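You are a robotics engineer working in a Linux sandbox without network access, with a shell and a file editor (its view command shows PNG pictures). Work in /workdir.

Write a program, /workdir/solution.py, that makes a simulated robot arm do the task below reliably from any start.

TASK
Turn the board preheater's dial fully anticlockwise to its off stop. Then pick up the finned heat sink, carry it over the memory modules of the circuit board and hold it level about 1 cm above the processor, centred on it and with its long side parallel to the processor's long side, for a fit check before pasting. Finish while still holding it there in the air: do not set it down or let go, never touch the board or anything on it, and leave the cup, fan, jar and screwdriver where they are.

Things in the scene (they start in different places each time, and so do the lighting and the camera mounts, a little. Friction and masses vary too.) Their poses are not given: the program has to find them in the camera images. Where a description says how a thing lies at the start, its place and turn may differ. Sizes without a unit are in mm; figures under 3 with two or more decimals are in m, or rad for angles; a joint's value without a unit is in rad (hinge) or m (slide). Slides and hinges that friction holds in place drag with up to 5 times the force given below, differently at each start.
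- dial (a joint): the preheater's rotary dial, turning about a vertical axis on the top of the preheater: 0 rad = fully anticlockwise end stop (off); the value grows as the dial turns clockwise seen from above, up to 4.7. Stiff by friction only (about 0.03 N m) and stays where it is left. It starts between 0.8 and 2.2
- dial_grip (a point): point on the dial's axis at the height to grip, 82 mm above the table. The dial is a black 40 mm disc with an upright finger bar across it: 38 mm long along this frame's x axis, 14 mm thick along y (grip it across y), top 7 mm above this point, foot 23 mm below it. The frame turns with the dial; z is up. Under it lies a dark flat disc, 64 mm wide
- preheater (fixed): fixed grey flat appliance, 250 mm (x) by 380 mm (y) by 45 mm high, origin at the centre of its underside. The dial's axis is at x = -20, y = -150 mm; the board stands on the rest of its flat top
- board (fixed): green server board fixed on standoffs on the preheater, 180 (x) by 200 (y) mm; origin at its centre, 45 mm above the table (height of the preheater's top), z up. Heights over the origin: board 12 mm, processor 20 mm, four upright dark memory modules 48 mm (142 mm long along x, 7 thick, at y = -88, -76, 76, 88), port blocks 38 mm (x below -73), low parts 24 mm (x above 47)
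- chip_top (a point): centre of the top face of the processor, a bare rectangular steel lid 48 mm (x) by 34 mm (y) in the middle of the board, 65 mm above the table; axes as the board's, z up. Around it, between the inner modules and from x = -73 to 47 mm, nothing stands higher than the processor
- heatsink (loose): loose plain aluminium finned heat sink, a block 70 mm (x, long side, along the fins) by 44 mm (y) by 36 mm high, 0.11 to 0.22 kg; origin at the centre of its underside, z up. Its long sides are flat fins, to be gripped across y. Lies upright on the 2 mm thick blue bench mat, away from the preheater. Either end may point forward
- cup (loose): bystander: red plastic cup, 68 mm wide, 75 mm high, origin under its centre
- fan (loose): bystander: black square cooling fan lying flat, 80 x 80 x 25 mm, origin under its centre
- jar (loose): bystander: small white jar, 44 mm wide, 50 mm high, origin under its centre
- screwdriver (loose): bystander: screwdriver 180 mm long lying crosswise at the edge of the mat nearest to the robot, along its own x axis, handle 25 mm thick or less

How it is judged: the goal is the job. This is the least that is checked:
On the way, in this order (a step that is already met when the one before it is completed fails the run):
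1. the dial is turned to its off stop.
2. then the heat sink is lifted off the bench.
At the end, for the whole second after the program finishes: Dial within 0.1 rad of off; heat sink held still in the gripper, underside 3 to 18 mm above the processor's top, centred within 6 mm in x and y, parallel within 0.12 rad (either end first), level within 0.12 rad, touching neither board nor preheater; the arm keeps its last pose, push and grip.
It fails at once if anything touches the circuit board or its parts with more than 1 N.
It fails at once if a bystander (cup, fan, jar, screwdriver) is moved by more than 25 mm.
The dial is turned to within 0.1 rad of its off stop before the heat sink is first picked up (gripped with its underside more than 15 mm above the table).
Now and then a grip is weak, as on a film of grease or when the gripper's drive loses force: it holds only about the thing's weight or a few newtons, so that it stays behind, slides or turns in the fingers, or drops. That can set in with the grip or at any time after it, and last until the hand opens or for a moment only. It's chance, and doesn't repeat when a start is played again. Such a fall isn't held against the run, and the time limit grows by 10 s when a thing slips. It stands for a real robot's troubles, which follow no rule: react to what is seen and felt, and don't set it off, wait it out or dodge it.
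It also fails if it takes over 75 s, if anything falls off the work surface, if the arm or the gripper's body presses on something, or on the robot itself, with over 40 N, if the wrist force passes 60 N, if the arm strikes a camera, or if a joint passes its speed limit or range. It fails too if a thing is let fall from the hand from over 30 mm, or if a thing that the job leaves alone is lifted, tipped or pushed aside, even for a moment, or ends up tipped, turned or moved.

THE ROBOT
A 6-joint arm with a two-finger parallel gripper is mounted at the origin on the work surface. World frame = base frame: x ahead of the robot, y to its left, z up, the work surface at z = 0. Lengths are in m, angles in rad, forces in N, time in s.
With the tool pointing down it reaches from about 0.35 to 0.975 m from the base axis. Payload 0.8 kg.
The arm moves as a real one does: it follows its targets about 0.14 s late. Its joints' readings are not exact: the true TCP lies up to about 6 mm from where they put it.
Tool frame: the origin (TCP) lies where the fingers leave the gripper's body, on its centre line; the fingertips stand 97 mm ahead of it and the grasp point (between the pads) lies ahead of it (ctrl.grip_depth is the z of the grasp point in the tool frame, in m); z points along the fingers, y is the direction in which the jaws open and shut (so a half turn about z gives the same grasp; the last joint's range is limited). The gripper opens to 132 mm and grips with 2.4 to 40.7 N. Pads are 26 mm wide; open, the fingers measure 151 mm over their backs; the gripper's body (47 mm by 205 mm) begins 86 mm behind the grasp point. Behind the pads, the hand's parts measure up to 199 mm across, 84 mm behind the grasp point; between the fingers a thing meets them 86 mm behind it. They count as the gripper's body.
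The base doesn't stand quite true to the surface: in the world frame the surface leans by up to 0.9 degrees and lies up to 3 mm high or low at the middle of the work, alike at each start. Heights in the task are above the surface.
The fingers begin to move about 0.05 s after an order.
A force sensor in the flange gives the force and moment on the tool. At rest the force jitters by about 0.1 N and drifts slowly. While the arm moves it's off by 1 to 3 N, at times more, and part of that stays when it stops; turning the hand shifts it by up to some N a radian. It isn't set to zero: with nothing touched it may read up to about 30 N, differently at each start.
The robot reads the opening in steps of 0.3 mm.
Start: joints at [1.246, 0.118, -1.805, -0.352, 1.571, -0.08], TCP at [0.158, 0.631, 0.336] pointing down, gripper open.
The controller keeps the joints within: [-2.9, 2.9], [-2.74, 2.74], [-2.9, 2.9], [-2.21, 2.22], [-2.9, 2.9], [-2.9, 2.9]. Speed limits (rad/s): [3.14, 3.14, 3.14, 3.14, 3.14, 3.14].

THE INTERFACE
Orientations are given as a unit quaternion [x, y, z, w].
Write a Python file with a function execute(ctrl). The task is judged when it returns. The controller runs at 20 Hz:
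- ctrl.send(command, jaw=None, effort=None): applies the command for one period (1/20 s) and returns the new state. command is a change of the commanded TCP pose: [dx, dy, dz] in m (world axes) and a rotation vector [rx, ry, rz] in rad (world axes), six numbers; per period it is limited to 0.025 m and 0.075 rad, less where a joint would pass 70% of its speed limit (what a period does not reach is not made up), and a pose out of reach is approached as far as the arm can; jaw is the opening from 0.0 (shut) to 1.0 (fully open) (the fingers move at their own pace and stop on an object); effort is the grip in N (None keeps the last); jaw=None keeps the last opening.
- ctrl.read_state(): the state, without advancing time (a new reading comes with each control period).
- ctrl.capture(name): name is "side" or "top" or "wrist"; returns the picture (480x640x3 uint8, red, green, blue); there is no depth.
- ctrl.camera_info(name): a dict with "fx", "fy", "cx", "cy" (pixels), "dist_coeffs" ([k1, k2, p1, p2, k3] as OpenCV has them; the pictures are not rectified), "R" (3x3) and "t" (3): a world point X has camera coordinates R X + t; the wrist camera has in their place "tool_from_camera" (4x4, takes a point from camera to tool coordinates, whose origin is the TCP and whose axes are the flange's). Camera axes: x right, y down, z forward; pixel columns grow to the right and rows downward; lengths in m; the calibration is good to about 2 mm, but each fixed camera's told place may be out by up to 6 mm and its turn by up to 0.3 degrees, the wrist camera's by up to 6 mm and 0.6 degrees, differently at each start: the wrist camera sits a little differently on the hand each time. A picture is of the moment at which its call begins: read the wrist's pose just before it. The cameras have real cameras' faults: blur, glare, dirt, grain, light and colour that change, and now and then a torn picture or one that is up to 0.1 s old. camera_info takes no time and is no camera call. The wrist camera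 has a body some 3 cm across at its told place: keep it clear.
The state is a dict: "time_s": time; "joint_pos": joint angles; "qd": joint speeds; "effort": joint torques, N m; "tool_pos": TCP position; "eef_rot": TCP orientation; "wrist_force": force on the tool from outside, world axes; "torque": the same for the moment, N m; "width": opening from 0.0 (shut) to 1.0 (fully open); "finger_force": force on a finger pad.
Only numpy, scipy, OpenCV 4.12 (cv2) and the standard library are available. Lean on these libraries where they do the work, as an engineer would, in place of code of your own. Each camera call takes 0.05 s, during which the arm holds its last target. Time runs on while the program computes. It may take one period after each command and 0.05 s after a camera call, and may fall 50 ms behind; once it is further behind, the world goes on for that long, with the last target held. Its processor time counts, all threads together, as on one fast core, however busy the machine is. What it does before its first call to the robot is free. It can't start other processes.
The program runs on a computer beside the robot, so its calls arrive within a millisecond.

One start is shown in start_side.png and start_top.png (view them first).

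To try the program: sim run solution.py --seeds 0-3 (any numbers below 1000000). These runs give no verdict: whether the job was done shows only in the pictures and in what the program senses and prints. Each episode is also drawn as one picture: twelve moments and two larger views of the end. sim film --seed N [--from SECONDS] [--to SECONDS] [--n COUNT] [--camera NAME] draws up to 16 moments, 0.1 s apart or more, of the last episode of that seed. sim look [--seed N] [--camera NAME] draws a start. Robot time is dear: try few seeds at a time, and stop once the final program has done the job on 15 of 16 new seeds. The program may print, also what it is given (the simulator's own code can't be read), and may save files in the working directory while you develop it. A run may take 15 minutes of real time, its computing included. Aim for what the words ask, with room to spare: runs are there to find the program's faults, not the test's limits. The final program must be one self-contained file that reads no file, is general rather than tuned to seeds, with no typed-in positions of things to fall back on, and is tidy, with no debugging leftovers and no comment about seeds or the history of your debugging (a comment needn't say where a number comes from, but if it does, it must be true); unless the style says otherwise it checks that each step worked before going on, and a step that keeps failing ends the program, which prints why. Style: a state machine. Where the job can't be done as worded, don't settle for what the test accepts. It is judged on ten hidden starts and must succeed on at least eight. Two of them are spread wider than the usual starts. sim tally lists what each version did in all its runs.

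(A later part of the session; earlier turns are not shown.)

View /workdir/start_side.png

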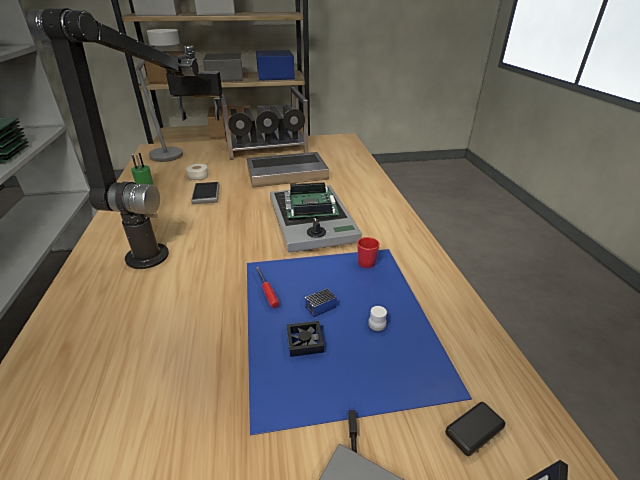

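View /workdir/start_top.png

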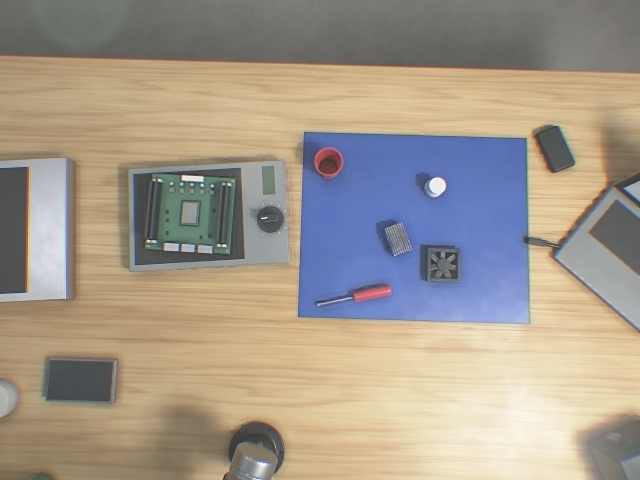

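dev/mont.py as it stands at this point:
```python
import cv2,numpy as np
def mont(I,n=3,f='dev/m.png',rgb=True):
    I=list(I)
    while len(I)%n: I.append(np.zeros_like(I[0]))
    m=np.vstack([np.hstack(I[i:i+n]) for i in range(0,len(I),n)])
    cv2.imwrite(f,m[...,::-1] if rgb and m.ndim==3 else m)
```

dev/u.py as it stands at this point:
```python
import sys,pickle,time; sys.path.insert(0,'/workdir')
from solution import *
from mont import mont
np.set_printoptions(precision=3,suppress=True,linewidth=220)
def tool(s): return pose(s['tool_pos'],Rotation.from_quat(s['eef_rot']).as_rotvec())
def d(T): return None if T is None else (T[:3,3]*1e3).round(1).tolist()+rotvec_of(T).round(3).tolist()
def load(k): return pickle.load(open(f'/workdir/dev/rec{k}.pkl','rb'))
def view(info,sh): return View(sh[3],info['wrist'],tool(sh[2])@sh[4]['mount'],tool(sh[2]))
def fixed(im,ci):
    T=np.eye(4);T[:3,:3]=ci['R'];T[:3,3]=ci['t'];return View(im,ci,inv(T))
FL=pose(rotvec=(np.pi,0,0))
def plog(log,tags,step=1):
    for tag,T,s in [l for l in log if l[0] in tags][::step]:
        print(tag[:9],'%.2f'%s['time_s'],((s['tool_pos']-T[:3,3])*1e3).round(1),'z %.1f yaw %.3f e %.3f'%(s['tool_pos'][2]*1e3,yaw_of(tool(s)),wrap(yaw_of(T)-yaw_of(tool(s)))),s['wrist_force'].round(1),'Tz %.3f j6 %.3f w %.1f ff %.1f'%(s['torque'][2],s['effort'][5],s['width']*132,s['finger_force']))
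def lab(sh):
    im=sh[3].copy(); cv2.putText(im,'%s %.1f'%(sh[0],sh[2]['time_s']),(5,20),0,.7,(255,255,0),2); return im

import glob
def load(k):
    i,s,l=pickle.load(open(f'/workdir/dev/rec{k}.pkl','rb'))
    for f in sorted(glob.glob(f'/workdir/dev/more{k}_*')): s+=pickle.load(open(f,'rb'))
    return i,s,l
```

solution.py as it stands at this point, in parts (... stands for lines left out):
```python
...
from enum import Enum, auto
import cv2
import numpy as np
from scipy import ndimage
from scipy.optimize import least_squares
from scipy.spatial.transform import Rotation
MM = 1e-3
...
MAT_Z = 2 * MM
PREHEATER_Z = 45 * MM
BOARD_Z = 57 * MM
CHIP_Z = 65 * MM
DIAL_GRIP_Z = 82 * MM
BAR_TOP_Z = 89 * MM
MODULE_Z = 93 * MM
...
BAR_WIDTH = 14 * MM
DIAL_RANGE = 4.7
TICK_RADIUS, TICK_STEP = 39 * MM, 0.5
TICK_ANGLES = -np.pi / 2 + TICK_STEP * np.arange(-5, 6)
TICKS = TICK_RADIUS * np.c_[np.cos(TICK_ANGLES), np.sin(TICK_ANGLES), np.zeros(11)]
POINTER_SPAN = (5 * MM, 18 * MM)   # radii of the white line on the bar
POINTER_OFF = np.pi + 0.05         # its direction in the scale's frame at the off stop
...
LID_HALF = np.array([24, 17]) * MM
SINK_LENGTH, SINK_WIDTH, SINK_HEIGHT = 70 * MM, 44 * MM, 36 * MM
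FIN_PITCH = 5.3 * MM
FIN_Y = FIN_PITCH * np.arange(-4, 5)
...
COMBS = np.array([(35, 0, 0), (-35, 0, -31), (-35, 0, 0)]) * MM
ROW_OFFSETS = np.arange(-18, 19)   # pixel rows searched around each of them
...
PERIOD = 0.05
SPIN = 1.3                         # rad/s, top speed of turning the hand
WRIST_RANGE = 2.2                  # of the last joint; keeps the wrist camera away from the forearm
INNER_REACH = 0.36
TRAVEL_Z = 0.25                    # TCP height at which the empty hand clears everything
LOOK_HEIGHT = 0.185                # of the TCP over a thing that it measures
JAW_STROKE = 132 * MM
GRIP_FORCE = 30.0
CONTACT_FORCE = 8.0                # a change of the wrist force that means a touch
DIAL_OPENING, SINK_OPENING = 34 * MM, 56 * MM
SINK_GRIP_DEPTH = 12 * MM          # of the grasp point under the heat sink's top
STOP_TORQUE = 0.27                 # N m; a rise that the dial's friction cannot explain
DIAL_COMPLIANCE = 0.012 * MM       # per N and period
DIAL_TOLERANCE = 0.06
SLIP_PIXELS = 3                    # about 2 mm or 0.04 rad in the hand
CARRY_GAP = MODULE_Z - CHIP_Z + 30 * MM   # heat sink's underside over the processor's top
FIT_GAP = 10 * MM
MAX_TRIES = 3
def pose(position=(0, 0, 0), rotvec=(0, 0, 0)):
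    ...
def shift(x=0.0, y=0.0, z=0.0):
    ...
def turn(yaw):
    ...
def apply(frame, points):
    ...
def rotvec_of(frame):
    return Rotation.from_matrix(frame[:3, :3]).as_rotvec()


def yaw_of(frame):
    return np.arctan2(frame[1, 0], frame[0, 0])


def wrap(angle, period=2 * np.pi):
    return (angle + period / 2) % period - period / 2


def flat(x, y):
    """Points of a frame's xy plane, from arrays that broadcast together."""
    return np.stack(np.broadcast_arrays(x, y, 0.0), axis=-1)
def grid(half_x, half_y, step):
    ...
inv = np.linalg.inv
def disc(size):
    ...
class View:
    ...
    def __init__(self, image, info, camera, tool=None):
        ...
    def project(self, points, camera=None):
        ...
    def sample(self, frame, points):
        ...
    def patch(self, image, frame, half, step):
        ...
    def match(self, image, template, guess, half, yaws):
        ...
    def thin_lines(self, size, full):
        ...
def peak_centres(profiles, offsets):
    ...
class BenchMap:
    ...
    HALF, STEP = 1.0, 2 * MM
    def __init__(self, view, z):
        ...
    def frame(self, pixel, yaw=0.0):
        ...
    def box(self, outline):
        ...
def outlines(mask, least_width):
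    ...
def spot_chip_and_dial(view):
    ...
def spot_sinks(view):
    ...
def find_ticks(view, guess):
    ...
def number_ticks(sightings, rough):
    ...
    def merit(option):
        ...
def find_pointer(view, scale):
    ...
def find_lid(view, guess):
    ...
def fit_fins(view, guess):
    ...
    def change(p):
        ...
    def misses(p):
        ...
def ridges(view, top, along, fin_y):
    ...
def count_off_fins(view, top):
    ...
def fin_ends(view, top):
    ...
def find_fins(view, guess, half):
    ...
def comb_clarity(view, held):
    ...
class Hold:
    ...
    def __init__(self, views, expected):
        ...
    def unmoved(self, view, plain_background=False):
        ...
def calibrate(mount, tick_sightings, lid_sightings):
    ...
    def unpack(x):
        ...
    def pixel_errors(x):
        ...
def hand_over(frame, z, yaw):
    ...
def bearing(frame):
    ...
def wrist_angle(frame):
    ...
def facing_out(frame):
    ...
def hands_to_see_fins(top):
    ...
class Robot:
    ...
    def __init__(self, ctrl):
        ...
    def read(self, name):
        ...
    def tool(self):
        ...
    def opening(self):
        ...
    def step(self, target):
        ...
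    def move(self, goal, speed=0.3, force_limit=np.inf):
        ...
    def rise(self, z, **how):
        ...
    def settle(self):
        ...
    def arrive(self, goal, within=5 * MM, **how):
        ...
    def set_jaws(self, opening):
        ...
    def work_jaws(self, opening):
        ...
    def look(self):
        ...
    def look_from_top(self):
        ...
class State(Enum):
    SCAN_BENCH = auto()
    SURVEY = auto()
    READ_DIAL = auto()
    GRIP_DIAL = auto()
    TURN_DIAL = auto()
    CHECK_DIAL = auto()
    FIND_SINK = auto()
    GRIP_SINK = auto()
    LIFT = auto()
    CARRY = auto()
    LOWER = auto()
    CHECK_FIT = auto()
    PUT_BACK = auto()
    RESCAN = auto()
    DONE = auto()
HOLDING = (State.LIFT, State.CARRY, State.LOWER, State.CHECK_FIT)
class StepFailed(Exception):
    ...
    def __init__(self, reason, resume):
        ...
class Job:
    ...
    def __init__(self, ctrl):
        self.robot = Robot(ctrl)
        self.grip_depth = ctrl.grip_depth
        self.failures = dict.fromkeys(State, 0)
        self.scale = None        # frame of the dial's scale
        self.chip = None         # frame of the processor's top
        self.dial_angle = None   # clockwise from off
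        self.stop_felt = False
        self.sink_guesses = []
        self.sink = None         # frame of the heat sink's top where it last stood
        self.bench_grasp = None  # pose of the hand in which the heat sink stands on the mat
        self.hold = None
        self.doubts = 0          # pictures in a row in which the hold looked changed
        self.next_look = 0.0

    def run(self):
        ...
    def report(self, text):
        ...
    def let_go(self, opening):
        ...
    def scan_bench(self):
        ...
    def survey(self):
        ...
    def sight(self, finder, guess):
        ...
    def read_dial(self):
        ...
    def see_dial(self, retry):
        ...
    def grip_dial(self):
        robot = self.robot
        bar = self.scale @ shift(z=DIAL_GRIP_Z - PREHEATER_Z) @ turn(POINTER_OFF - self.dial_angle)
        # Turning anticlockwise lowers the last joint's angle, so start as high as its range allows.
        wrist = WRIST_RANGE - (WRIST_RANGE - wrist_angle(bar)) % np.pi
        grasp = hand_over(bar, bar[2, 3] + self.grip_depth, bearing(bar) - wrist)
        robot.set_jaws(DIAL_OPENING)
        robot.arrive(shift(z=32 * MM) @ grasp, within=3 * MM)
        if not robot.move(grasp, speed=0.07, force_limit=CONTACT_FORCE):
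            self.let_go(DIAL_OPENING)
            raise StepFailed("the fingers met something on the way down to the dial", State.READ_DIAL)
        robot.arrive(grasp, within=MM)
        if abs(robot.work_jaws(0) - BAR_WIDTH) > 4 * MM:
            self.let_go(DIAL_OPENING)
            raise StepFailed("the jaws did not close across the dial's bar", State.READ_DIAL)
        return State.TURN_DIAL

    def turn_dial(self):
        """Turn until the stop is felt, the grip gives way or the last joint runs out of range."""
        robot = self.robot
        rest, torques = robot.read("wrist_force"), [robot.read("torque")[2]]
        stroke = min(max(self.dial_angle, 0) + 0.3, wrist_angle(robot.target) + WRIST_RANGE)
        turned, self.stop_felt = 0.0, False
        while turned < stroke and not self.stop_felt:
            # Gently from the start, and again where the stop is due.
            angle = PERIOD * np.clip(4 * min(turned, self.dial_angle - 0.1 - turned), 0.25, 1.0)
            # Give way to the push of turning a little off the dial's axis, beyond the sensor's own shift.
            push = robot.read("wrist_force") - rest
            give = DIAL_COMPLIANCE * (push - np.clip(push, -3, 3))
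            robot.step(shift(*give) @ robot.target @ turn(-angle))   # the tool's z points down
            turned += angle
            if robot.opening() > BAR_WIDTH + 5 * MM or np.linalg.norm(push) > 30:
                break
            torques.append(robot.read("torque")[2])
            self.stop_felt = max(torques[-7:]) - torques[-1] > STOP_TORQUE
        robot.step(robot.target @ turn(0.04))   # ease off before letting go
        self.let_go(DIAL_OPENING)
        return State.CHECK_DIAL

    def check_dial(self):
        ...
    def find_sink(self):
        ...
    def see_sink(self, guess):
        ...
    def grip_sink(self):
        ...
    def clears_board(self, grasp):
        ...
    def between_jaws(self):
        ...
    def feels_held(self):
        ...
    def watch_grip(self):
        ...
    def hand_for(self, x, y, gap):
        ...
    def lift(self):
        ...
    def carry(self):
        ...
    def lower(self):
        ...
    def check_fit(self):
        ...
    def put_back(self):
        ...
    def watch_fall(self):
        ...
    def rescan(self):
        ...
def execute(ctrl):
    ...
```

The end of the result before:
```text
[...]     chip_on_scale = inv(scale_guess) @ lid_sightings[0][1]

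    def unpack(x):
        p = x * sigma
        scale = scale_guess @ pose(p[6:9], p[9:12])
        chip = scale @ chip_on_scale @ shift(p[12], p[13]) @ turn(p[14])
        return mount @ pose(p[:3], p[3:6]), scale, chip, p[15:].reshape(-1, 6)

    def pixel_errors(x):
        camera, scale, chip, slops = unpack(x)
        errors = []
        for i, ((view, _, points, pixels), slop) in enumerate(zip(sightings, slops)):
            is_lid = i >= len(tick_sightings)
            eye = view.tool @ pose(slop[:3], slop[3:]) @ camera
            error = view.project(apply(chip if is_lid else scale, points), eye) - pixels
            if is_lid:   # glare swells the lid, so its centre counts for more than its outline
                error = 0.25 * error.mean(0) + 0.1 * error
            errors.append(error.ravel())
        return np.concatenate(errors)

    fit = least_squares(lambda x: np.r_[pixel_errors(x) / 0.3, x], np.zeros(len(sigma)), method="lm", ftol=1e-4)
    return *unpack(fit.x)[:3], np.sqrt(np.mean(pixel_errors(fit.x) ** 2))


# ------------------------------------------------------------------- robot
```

```bash
cd /workdir; python3 - <<'E'
s=open('solution.py').read()
a="def wrap(angle, period=2 * np.pi):\n    return (angle + period / 2) % period - period / 2"
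assert a in s; open('solution.py','w').write(s.replace(a,"def wrap(angle):\n    return (angle + np.pi) % (2 * np.pi) - np.pi"))
E
sim run solution.py --seeds 100-103
```

```text
seed 100: ran (37.12 s, 0.52 s of it while the program computed)
  peaks (forces smoothed over 0.04 s; joint_speed as a share of its limit): {'wrist_N': 9.0, 'joint_speed': 0.59}
  printed:
    [ 20.9 s] dial turned from 1.35 to -0.00 rad, stop felt
    [ 35.8 s] heat sink 9.5 mm over the processor, 0.5 mm off centre, 0.001 rad askew
seed 101: ran (40.94 s, 0.49 s of it while the program computed)
  peaks (forces smoothed over 0.04 s; joint_speed as a share of its limit): {'wrist_N': 7.52, 'joint_speed': 0.57}
  printed:
    [ 22.2 s] dial turned from 2.17 to -0.01 rad, stop felt
    [ 39.6 s] heat sink 10.8 mm over the processor, 2.2 mm off centre, 0.004 rad askew
seed 102: ran (46.94 s, 0.69 s of it while the program computed)
  peaks (forces smoothed over 0.04 s; joint_speed as a share of its limit): {'wrist_N': 5.63, 'joint_speed': 0.75}
  printed:
    [ 19.9 s] CHECK_DIAL failed: dial turned from 1.56 to 1.53 rad, stop felt
    [ 26.9 s] dial turned from 1.53 to -0.02 rad, stop felt
    [ 45.6 s] heat sink 9.7 mm over the processor, 0.1 mm off centre, 0.001 rad askew
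seed 103: ran (37.84 s, 0.44 s of it while the program computed)
  peaks (forces smoothed over 0.04 s; joint_speed as a share of its limit): {'wrist_N': 9.97, 'joint_speed': 0.56}
  printed:
    [ 20.2 s] dial turned from 0.81 to -0.04 rad, stop felt
    [ 36.5 s] heat sink 10.2 mm over the processor, 0.6 mm off centre, 0.001 rad askew
seed 100 drawn, picture: /workdir/pics/film_24_100.png
seed 101 drawn, picture: /workdir/pics/film_24_101.png
seed 102 drawn, picture: /workdir/pics/film_24_102.png
seed 103 drawn, picture: /workdir/pics/film_24_103.png
4 run
```

```bash
cd /workdir; python3 - <<'E'
s=open('solution.py').read()
for a,b in [("        robot.arrive(grasp, within=MM)\n","        robot.arrive(grasp, within=MM)\n        self.free_torque = robot.read(\"torque\")[2]\n"),
("        self.stop_felt = False\n        self.sink_g","        self.free_torque = None  # about the vertical, just before the jaws close on the dial\n        self.stop_felt = False\n        self.sink_g"),
('[robot.read("torque")[2]]\n','[self.free_torque]\n'),
('''            torques.append(robot.read("torque")[2])
''','''            # Closing the jaws may have wound the dial the other way; that unwinding is not the stop.
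            torque = robot.read("torque")[2]
            torques.append(min(torque, self.free_torque) if turned < 0.15 else torque)
'''),
]:
    assert s.count(a)==1,a; s=s.replace(a,b)
open('solution.py','w').write(s)
E
sim run solution.py --seeds 102; sim run solution.py --seeds 200-203
cat > dev/ends.py <<'E'
import sys,glob,cv2
from mont import mont
o=[]
for s in sys.argv[1:]:
    im=cv2.imread(sorted(glob.glob(f'pics/film_*_{s}.png'))[-1])[675:]; cv2.putText(im,s,(610,50),0,1.2,(0,0,255),3); o.append(cv2.resize(im,None,fx=.8,fy=.8,interpolation=cv2.INTER_AREA))
mont(o,2,rgb=False)
E
python3 dev/ends.py 100 101 102 103 200 201 202 203
```

View /workdir/dev/m.png

```text
seed 102: ran (42.66 s, 0.76 s of it while the program computed)
  peaks (forces smoothed over 0.04 s; joint_speed as a share of its limit): {'wrist_N': 15.47, 'joint_speed': 0.79}
  printed:
    [ 22.3 s] dial turned from 1.56 to -0.01 rad, stop felt
    [ 41.4 s] heat sink 10.2 mm over the processor, 0.1 mm off centre, 0.001 rad askew
seed 102 drawn, picture: /workdir/pics/film_25_102.png
1 run
seed 200: ran (35.98 s, 0.42 s of it while the program computed)
  peaks (forces smoothed over 0.04 s; joint_speed as a share of its limit): {'wrist_N': 9.09, 'joint_speed': 0.75}
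  printed:
    [ 20.8 s] dial turned from 1.74 to -0.02 rad, stop felt
    [ 34.7 s] heat sink 9.5 mm over the processor, 0.4 mm off centre, 0.001 rad askew
seed 201: ran (36.18 s, 0.48 s of it while the program computed)
  peaks (forces smoothed over 0.04 s; joint_speed as a share of its limit): {'wrist_N': 2.31, 'joint_speed': 0.71}
  printed:
    [ 20.8 s] dial turned from 1.57 to 0.01 rad, stop felt
    [ 34.9 s] heat sink 10.2 mm over the processor, 0.2 mm off centre, 0.001 rad askew
seed 202: ran (57.42 s, 0.62 s of it while the program computed)
  peaks (forces smoothed over 0.04 s; joint_speed as a share of its limit): {'wrist_N': 2.81, 'joint_speed': 0.58}
  printed:
    [ 21.8 s] dial turned from 1.33 to -0.00 rad, stop felt
    [ 35.3 s] LOWER failed: the heat sink has moved in the jaws
    [ 56.1 s] heat sink 10.3 mm over the processor, 0.6 mm off centre, 0.002 rad askew
seed 203: ran (37.33 s, 0.47 s of it while the program computed)
  peaks (forces smoothed over 0.04 s; joint_speed as a share of its limit): {'wrist_N': 2.39, 'joint_speed': 0.84}
  printed:
    [ 20.1 s] dial turned from 0.83 to 0.00 rad, stop felt
    [ 36.0 s] heat sink 9.3 mm over the processor, 1.0 mm off centre, 0.001 rad askew
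seed 200 drawn, picture: /workdir/pics/film_29_200.png
seed 201 drawn, picture: /workdir/pics/film_29_201.png
seed 202 drawn, picture: /workdir/pics/film_29_202.png
seed 203 drawn, picture: /workdir/pics/film_29_203.png
4 run
```

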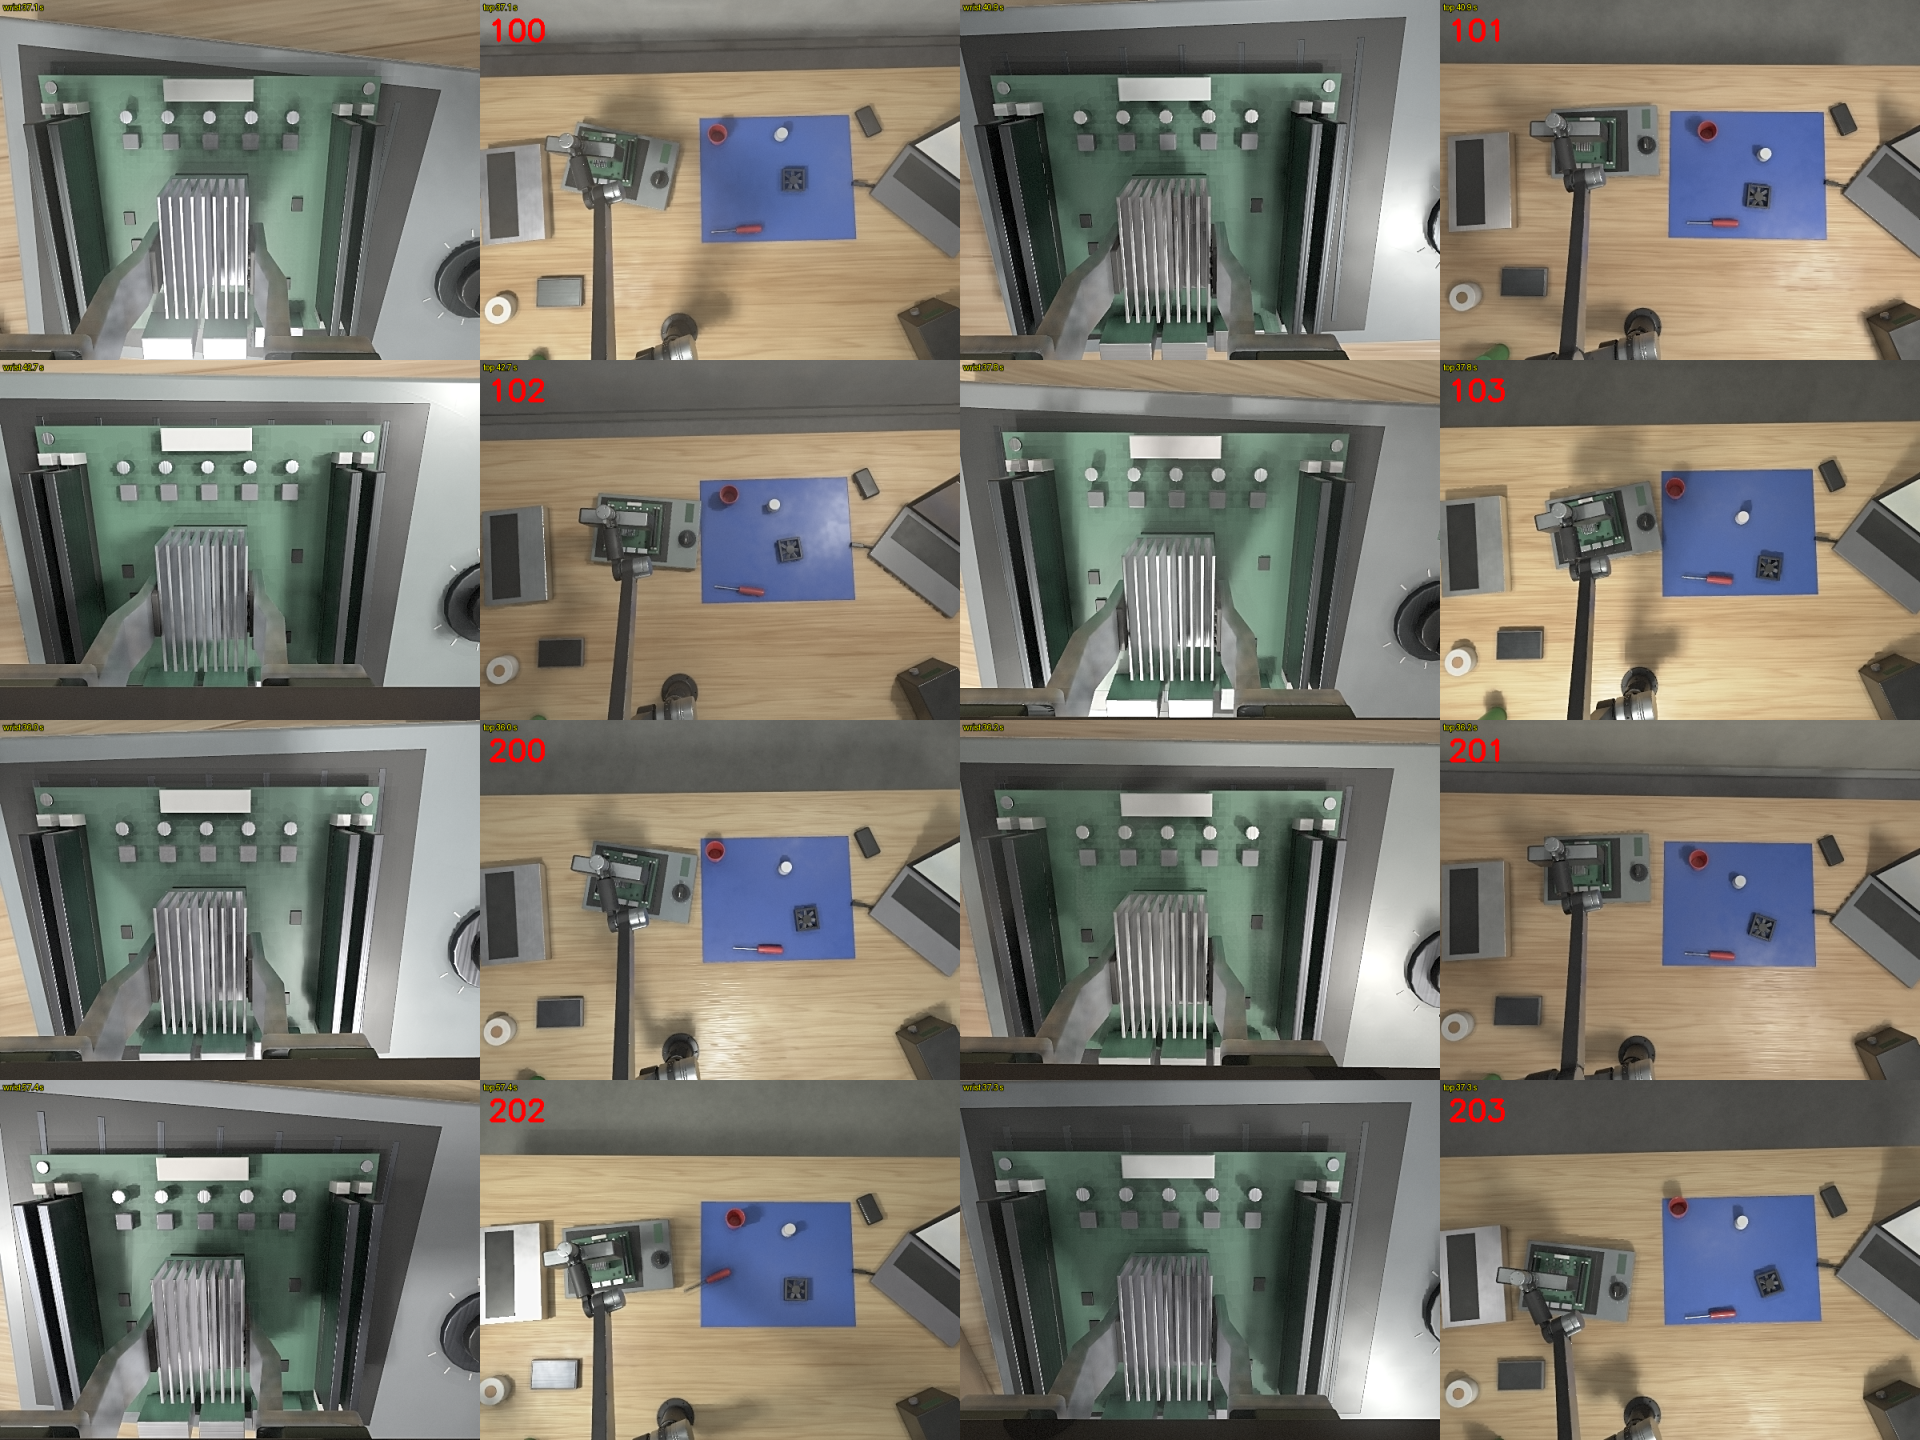

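```bash
cd /workdir; A=$(sim film --seed 202 --from 29 --to 44 --n 12 --camera wrist | grep -o '/workdir.*png'); B=$(sim film --seed 202 --from 0 --to 57 --n 4 --camera top| grep -o '/workdir.*png'); cp $A dev/fa.png; cp $B dev/fb.png
cat > dev/a19.py <<'E'
from u import *
for k in (4,5,6,8,9,10,11,12,13,14,15,16):
    info,shots,log=load(k); q=np.array([abs(l[2]['qd']) for l in log])/3.14; i=q.max(1).argmax(); late=np.array([l[2]['time_s']>5 for l in log]); j=(q.max(1)*late).argmax()
    print(k,log[i][0],round(log[i][2]['time_s'],1),q[i].round(2),'| later',log[j][0],round(log[j][2]['time_s'],1),q[j].round(2))
E
python3 dev/a19.py
```

View /workdir/dev/fa.png

View /workdir/dev/fb.png

```text
4 survey 6.7 [0.11 0.01 0.   0.03 0.   0.48] | later survey 6.7 [0.11 0.01 0.   0.03 0.   0.48]
5 find_sink 21.9 [0.1  0.13 0.14 0.02 0.   0.52] | later find_sink 21.9 [0.1  0.13 0.14 0.02 0.   0.52]
6 survey 9.6 [0.   0.   0.   0.   0.   0.41] | later survey 9.6 [0.   0.   0.   0.   0.   0.41]
8 survey 6.7 [0.11 0.04 0.06 0.02 0.   0.53] | later survey 6.7 [0.11 0.04 0.06 0.02 0.   0.53]
9 survey 7.2 [0.11 0.02 0.03 0.02 0.   0.52] | later survey 7.2 [0.11 0.02 0.03 0.02 0.   0.52]
10 survey 8.3 [0.   0.   0.   0.   0.   0.41] | later survey 8.3 [0.   0.   0.   0.   0.   0.41]
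11 survey 7.4 [0.1  0.02 0.05 0.02 0.   0.51] | later survey 7.4 [0.1  0.02 0.05 0.02 0.   0.51]
12 survey 7.2 [0.11 0.02 0.03 0.02 0.   0.52] | later survey 7.2 [0.11 0.02 0.03 0.02 0.   0.52]
13 survey 6.8 [0.12 0.04 0.05 0.02 0.   0.45] | later survey 6.8 [0.12 0.04 0.05 0.02 0.   0.45]
14 survey 6.5 [0.12 0.04 0.05 0.01 0.   0.46] | later survey 6.5 [0.12 0.04 0.05 0.01 0.   0.46]
15 survey 9.8 [0.   0.   0.   0.   0.   0.41] | later survey 9.8 [0.   0.   0.   0.   0.   0.41]
16 survey 8.8 [0.   0.   0.   0.   0.   0.41] | later survey 8.8 [0.   0.   0.   0.   0.   0.41]
```

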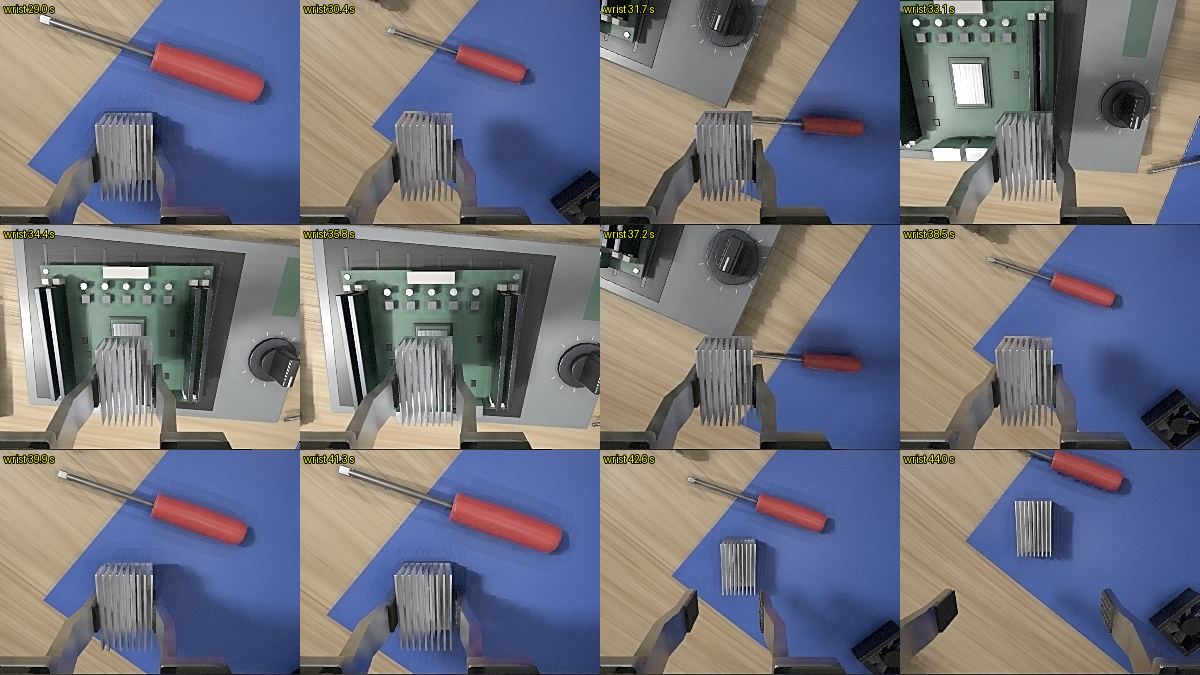

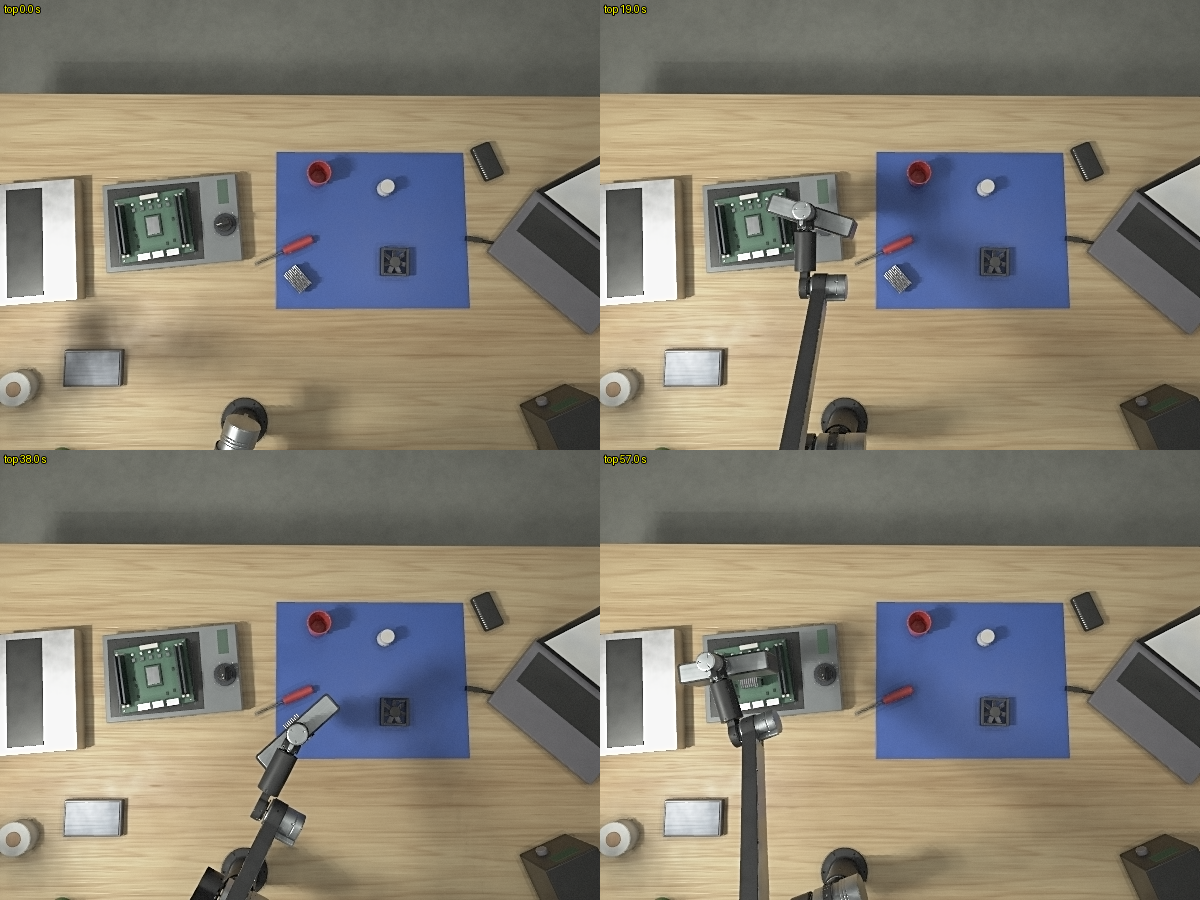

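```bash
cd /workdir; python3 - <<'E'
s=open('solution.py').read()
a="        robot.step(robot.target @ turn(0.04))   # ease off before letting go\n"
b="""        eased = robot.target @ turn(0.04)
        for _ in range(7):   # let the wrist unwind, or it springs when the jaws open
            robot.step(eased)
"""
if a in s: open('solution.py','w').write(s.replace(a,b))
E
grep -c "wrist unwind" solution.py; cat solution.py dev/tail.py > dev/run.py; sim run dev/run.py --seeds 202; sim run dev/run.py --seeds 203
cat > dev/a20.py <<'E'
from u import *
for k in (17,18):
    info,shots,log=load(k); L=[l for l in log if l[0]=='turn_dial' and l[2]['width']<.24]; plog(L[-13:],['turn_dial']); plog([l for l in log if l[0]=='grip_dial'][-7:],['grip_dial'])
    g=[s for s in shots if s[0]=='grip_sink'][:3]; w=[s for s in shots if s[0] in('lift','carry','lower','check_fit')][:36]; H=w[0][4]['held']; h=Hold([view(info,s) for s in g],H)
    C=np.array([comb_clarity(view(info,s),H) for s in w])
    for e in range(3):
        print(k,e,'near',' '.join('%4.1f'%x for x in (C*h.in_place)[:,e].max(1))); print('      far',' '.join('%4.1f'%x for x in (C*~h.in_place)[:,e].max(1)))
E
python3 dev/a20.py; sed -i 's/for k in (4,.*/for k in (17,18):/' dev/a19.py; python3 dev/a19.py
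```

```text
1
seed 202: ran (38.84 s, 0.54 s of it while the program computed)
  peaks (forces smoothed over 0.04 s; joint_speed as a share of its limit): {'wrist_N': 5.88, 'joint_speed': 0.71}
  printed:
    [ 22.1 s] dial turned from 1.35 to -0.00 rad, stop felt
    [ 37.4 s] heat sink 9.8 mm over the processor, 0.2 mm off centre, 0.001 rad askew
    rec 17
seed 202 drawn, picture: /workdir/pics/film_30_202.png
1 run
seed 203: ran (37.53 s, 0.57 s of it while the program computed)
  peaks (forces smoothed over 0.04 s; joint_speed as a share of its limit): {'wrist_N': 6.78, 'joint_speed': 0.56}
  printed:
    [ 20.7 s] dial turned from 0.83 to 0.01 rad, stop felt
    [ 36.0 s] heat sink 10.2 mm over the processor, 0.2 mm off centre, 0.001 rad askew
    rec 18
seed 203 drawn, picture: /workdir/pics/film_31_203.png
1 run
turn_dial 19.95 [ 0.6 -0.2  0.4] z 170.1 yaw 0.084 e 0.026 [ 3.2 -3.9  2. ] Tz -0.349 j6 -0.408 w 13.8 ff 30.0
turn_dial 20.00 [ 0.6 -0.3  0.4] z 170.1 yaw 0.087 e 0.035 [ 3.6 -3.4  1.3] Tz -0.613 j6 -0.684 w 13.8 ff 30.1
turn_dial 20.05 [ 0.6 -0.5  0.4] z 170.1 yaw 0.092 e 0.043 [ 2.6 -2.8  2.2] Tz -0.844 j6 -0.927 w 13.8 ff 30.2
turn_dial 20.10 [ 0.7 -0.7  0.4] z 170.1 yaw 0.093 e 0.002 [ 2.8 -2.7  2.4] Tz -0.879 j6 -0.920 w 13.8 ff 30.2
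turn_dial 20.15 [ 0.7 -0.5  0.4] z 170.1 yaw 0.093 e 0.002 [ 2.9 -2.4  2.3] Tz -0.881 j6 -0.634 w 13.8 ff 30.2
turn_dial 20.20 [ 0.6 -0.4  0.4] z 170.1 yaw 0.092 e 0.002 [ 3.5 -2.6  1.7] Tz -0.849 j6 -0.665 w 13.8 ff 30.2
turn_dial 20.25 [ 0.6 -0.4  0.4] z 170.1 yaw 0.092 e 0.003 [ 3.6 -2.8  1.4] Tz -0.826 j6 -0.622 w 13.8 ff 30.2
turn_dial 20.30 [ 0.6 -0.3  0.4] z 170.1 yaw 0.091 e 0.003 [ 4.  -2.9  1.3] Tz -0.825 j6 -0.610 w 13.8 ff 30.2
turn_dial 20.35 [ 0.6 -0.3  0.4] z 170.1 yaw 0.091 e 0.003 [ 3.9 -3.   1.1] Tz -0.832 j6 -0.617 w 13.8 ff 30.2
turn_dial 20.40 [ 0.6 -0.2  0.4] z 170.1 yaw 0.092 e 0.003 [ 3.9 -2.9  1.4] Tz -0.836 j6 -0.613 w 13.8 ff 30.2
turn_dial 20.45 [ 0.1 -0.8  0.3] z 170.0 yaw 0.116 e -0.022 [ 0.8 -4.3  5.8] Tz -0.080 j6 0.091 w 18.3 ff 0.3
turn_dial 20.50 [-1.  -1.4 -1.1] z 168.6 yaw 0.122 e -0.028 [-0.2 -3.4  5. ] Tz -0.062 j6 0.056 w 26.7 ff 0.0
turn_dial 20.55 [-1.9 -1.8 -2.3] z 167.4 yaw 0.116 e -0.022 [-0.5 -3.4  4.1] Tz -0.059 j6 0.077 w 31.5 ff 0.0
grip_dial 17.20 [ 0.4 -0.7  0.3] z 170.0 yaw -1.253 e 0.000 [-1.2 -7.   4.7] Tz 0.029 j6 -0.062 w 34.0 ff 0.0
grip_dial 17.25 [ 0.4 -0.6  0.3] z 170.1 yaw -1.253 e 0.000 [-1.6 -6.8  4.3] Tz 0.034 j6 -0.086 w 29.5 ff 0.0
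grip_dial 17.30 [ 0.4 -0.6  0.3] z 170.0 yaw -1.253 e 0.000 [-0.9 -7.1  4.4] Tz 0.031 j6 -0.097 w 21.2 ff 0.0
grip_dial 17.35 [ 0.5 -0.6  0.3] z 170.0 yaw -1.251 e -0.001 [-0.2 -7.3  4.9] Tz 0.030 j6 -0.080 w 13.8 ff 29.9
grip_dial 17.40 [ 0.6 -0.6  0.4] z 170.1 yaw -1.251 e -0.001 [ 0.2 -7.   3.5] Tz 0.034 j6 -0.050 w 13.8 ff 30.0
grip_dial 17.45 [ 0.6 -0.6  0.4] z 170.1 yaw -1.251 e -0.001 [-0.2 -6.7  3.9] Tz 0.034 j6 -0.114 w 13.8 ff 30.0
grip_dial 17.50 [ 0.6 -0.6  0.4] z 170.1 yaw -1.251 e -0.001 [-0.  -6.9  3.8] Tz 0.035 j6 -0.044 w 13.8 ff 30.0
17 0 near 12.4 11.2  7.6  5.7  5.2  4.4  4.8  5.7  6.3  9.8 12.6  5.6  2.4  2.7  2.8  2.3  2.5  2.4  1.5  1.6  1.4  1.5  1.9  0.4  1.8  2.3  3.9  3.0  3.4  3.1  3.5  3.2  3.1
      far  0.6  0.5  1.1  0.7  0.7  0.9  0.8  1.1  0.9  0.6  1.1  1.7  0.8  0.5  0.3  0.4  0.6  0.2  0.2  1.2  0.9  0.9  1.8  0.4  0.6  0.7  0.9  0.9  0.8  0.6  0.7  0.7  0.9
17 1 near  4.0  3.7  1.2  1.4  3.1  5.2  6.1  6.2  4.5 14.2 12.3 11.1  9.5  8.3  7.9  8.6  8.1  8.0  6.9  3.5  6.1  3.0  3.0  2.9  1.2  1.3  1.5  1.4  1.1  1.1  1.2  0.7  0.9
      far  2.1  1.1  0.5  1.3  0.2  0.6  0.5  0.9  1.2  1.0  0.7  1.1  1.1  1.1  0.8  1.1  1.0  1.0  0.8  0.8  0.5 10.1  0.7  2.6  4.6  1.2  0.2  0.4  0.1  0.3  0.1  0.3  0.1
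17 2 near 10.1  7.9  2.9  4.2  4.4  5.1  5.1  5.9  8.6  8.4  5.7  7.5  6.4  1.5  4.3  4.0  2.5  2.0  3.4  2.1  1.4  3.4  2.2  0.1 25.4 19.7 19.9 19.3 19.6 19.5 19.3 20.9 20.0
      far  0.5  0.4  1.3  1.3  0.6  1.2  1.2  0.4  0.7  0.7  0.7  0.9  0.8  0.6  0.5  0.2  0.4  0.4  0.4  0.5  0.3  1.9  1.6 23.7  0.6  0.9  2.2  2.3  2.4  2.9  2.9  3.0  2.3
turn_dial 18.37 [ 0.2 -0.2 -0.2] z 165.9 yaw -0.146 e 0.028 [ 2.4  9.4 -2.5] Tz -0.157 j6 -0.356 w 13.8 ff 30.0
turn_dial 18.42 [ 0.2 -0.2 -0.1] z 165.9 yaw -0.143 e 0.038 [ 2.6 10.  -2.7] Tz -0.417 j6 -0.641 w 13.8 ff 30.0
turn_dial 18.47 [ 0.2 -0.2 -0.1] z 165.9 yaw -0.140 e 0.047 [ 2.5 10.1 -2.4] Tz -0.630 j6 -0.893 w 13.8 ff 30.1
turn_dial 18.52 [ 0.2 -0.3 -0.2] z 165.9 yaw -0.140 e 0.007 [ 2.7 10.3 -2.4] Tz -0.655 j6 -0.644 w 13.8 ff 30.1
turn_dial 18.57 [ 0.2 -0.3 -0.1] z 165.9 yaw -0.141 e 0.008 [ 2.7  9.9 -2.4] Tz -0.557 j6 -0.513 w 13.8 ff 30.1
turn_dial 18.62 [ 0.2 -0.2 -0.1] z 165.9 yaw -0.142 e 0.009 [ 2.8 10.  -2.6] Tz -0.469 j6 -0.475 w 13.8 ff 30.0
turn_dial 18.67 [ 0.2 -0.2 -0.1] z 165.9 yaw -0.143 e 0.010 [ 2.8 10.1 -2.5] Tz -0.403 j6 -0.362 w 13.8 ff 30.0
turn_dial 18.72 [ 0.2 -0.2 -0.1] z 165.9 yaw -0.143 e 0.010 [ 2.9 10.2 -2.2] Tz -0.358 j6 -0.298 w 13.8 ff 30.0
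turn_dial 18.77 [ 0.2 -0.2 -0.1] z 165.9 yaw -0.143 e 0.010 [ 3.   9.9 -2.1] Tz -0.347 j6 -0.329 w 13.8 ff 30.0
turn_dial 18.82 [ 0.2 -0.2 -0.1] z 165.9 yaw -0.143 e 0.010 [ 3.2 10.2 -1.8] Tz -0.332 j6 -0.308 w 13.8 ff 30.0
turn_dial 18.87 [-0.3 -0.9 -0.3] z 165.7 yaw -0.131 e -0.002 [-1.3  8.3  3.3] Tz -0.042 j6 -0.001 w 18.3 ff 0.0
turn_dial 18.92 [-1.1 -1.3 -1.3] z 164.7 yaw -0.121 e -0.012 [-1.4  8.5  1.7] Tz 0.079 j6 0.044 w 26.7 ff 0.0
turn_dial 18.97 [-1.5  0.7 -1.7] z 164.4 yaw -0.118 e -0.015 [-2.5  9.3  0.9] Tz 0.098 j6 0.087 w 31.5 ff 0.0
grip_dial 16.12 [-0.1 -0.4 -0.3] z 165.8 yaw -0.968 e 0.001 [0.  9.5 2.7] Tz 0.166 j6 0.048 w 34.0 ff 0.0
grip_dial 16.17 [-0.1 -0.3 -0.3] z 165.7 yaw -0.968 e 0.001 [-0.2  9.3  2.1] Tz 0.168 j6 0.104 w 29.5 ff 0.0
grip_dial 16.22 [-0.1 -0.3 -0.3] z 165.7 yaw -0.968 e 0.001 [-0.   9.2  2.5] Tz 0.173 j6 0.101 w 21.2 ff 0.0
grip_dial 16.27 [ 0.2 -0.1 -0.2] z 165.9 yaw -0.964 e -0.003 [1.5 9.7 1.8] Tz 0.246 j6 0.068 w 13.8 ff 30.0
grip_dial 16.32 [ 0.1 -0.2 -0.1] z 165.9 yaw -0.964 e -0.003 [ 2.6  9.9 -0.2] Tz 0.235 j6 0.096 w 13.8 ff 30.0
grip_dial 16.37 [ 0.2 -0.1 -0.2] z 165.9 yaw -0.964 e -0.003 [ 3.7 10.  -2.2] Tz 0.233 j6 0.070 w 13.8 ff 30.0
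grip_dial 16.42 [ 0.2 -0.1 -0.1] z 165.9 yaw -0.964 e -0.003 [2.6 9.8 0.1] Tz 0.230 j6 0.070 w 13.8 ff 30.0
18 0 near 21.4 21.3 23.0 20.5 12.0 10.9 11.2 10.6  5.6  4.2  4.7  5.4  5.2  4.3  4.9  4.1  3.8  3.9  3.7  3.5  1.3  1.4  0.1  0.0  0.1  0.5  1.0  0.7  0.8  0.9  0.9  0.9
      far  1.4  1.3  1.7  1.1  0.9  1.1  0.9  1.1  0.4  0.1  0.1  1.5  0.5  1.2  0.2  0.4  0.5  0.3  0.3  0.3  0.2  0.1  0.3  0.5  0.2  0.2  0.4  0.1  0.3  0.2  0.3  0.3
18 1 near  8.5  7.4  7.3  7.6  5.2  5.2  6.5  5.4  2.3  3.7  9.9  4.7  3.2  0.0  3.0  2.5  2.1  2.4  2.4  2.6  1.8  1.8  3.0  2.9  6.0  0.0  0.0  1.3  1.5  1.3  1.1  1.3
      far  6.1  6.1  5.7  7.1  4.2  3.4  4.8  3.7  1.5  0.8  1.2  2.1  6.8  3.4  2.6  2.6  2.2  2.5  2.1  2.3  1.7  2.3  6.5  2.0  1.9  2.3  2.4  2.1  2.3  2.1  2.0  2.2
18 2 near 21.7 19.9 27.3 30.7 23.4 34.3 38.6 51.4 17.6  4.5  8.2 25.1 13.0 21.4 25.9 26.9 27.6 28.1 27.7 23.4 19.1 21.7 21.8 21.6 12.7 27.5 29.5 32.5 33.3 32.6 32.8 32.4
      far  1.3  1.7  1.9  3.0  2.0  3.1  2.9  1.2  2.9  1.8  2.8  5.1  5.4  6.6  1.5  1.4  1.3  1.8  1.7  1.5  0.5  0.5  5.0  5.8 15.1  0.2  1.3  0.7  0.4  0.9  0.6  0.6
17 find_sink 23.1 [0.19 0.11 0.09 0.02 0.   0.41] | later find_sink 23.1 [0.19 0.11 0.09 0.02 0.   0.41]
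18 survey 6.8 [0.12 0.05 0.06 0.01 0.   0.53] | later survey 6.8 [0.12 0.05 0.06 0.01 0.   0.53]
```

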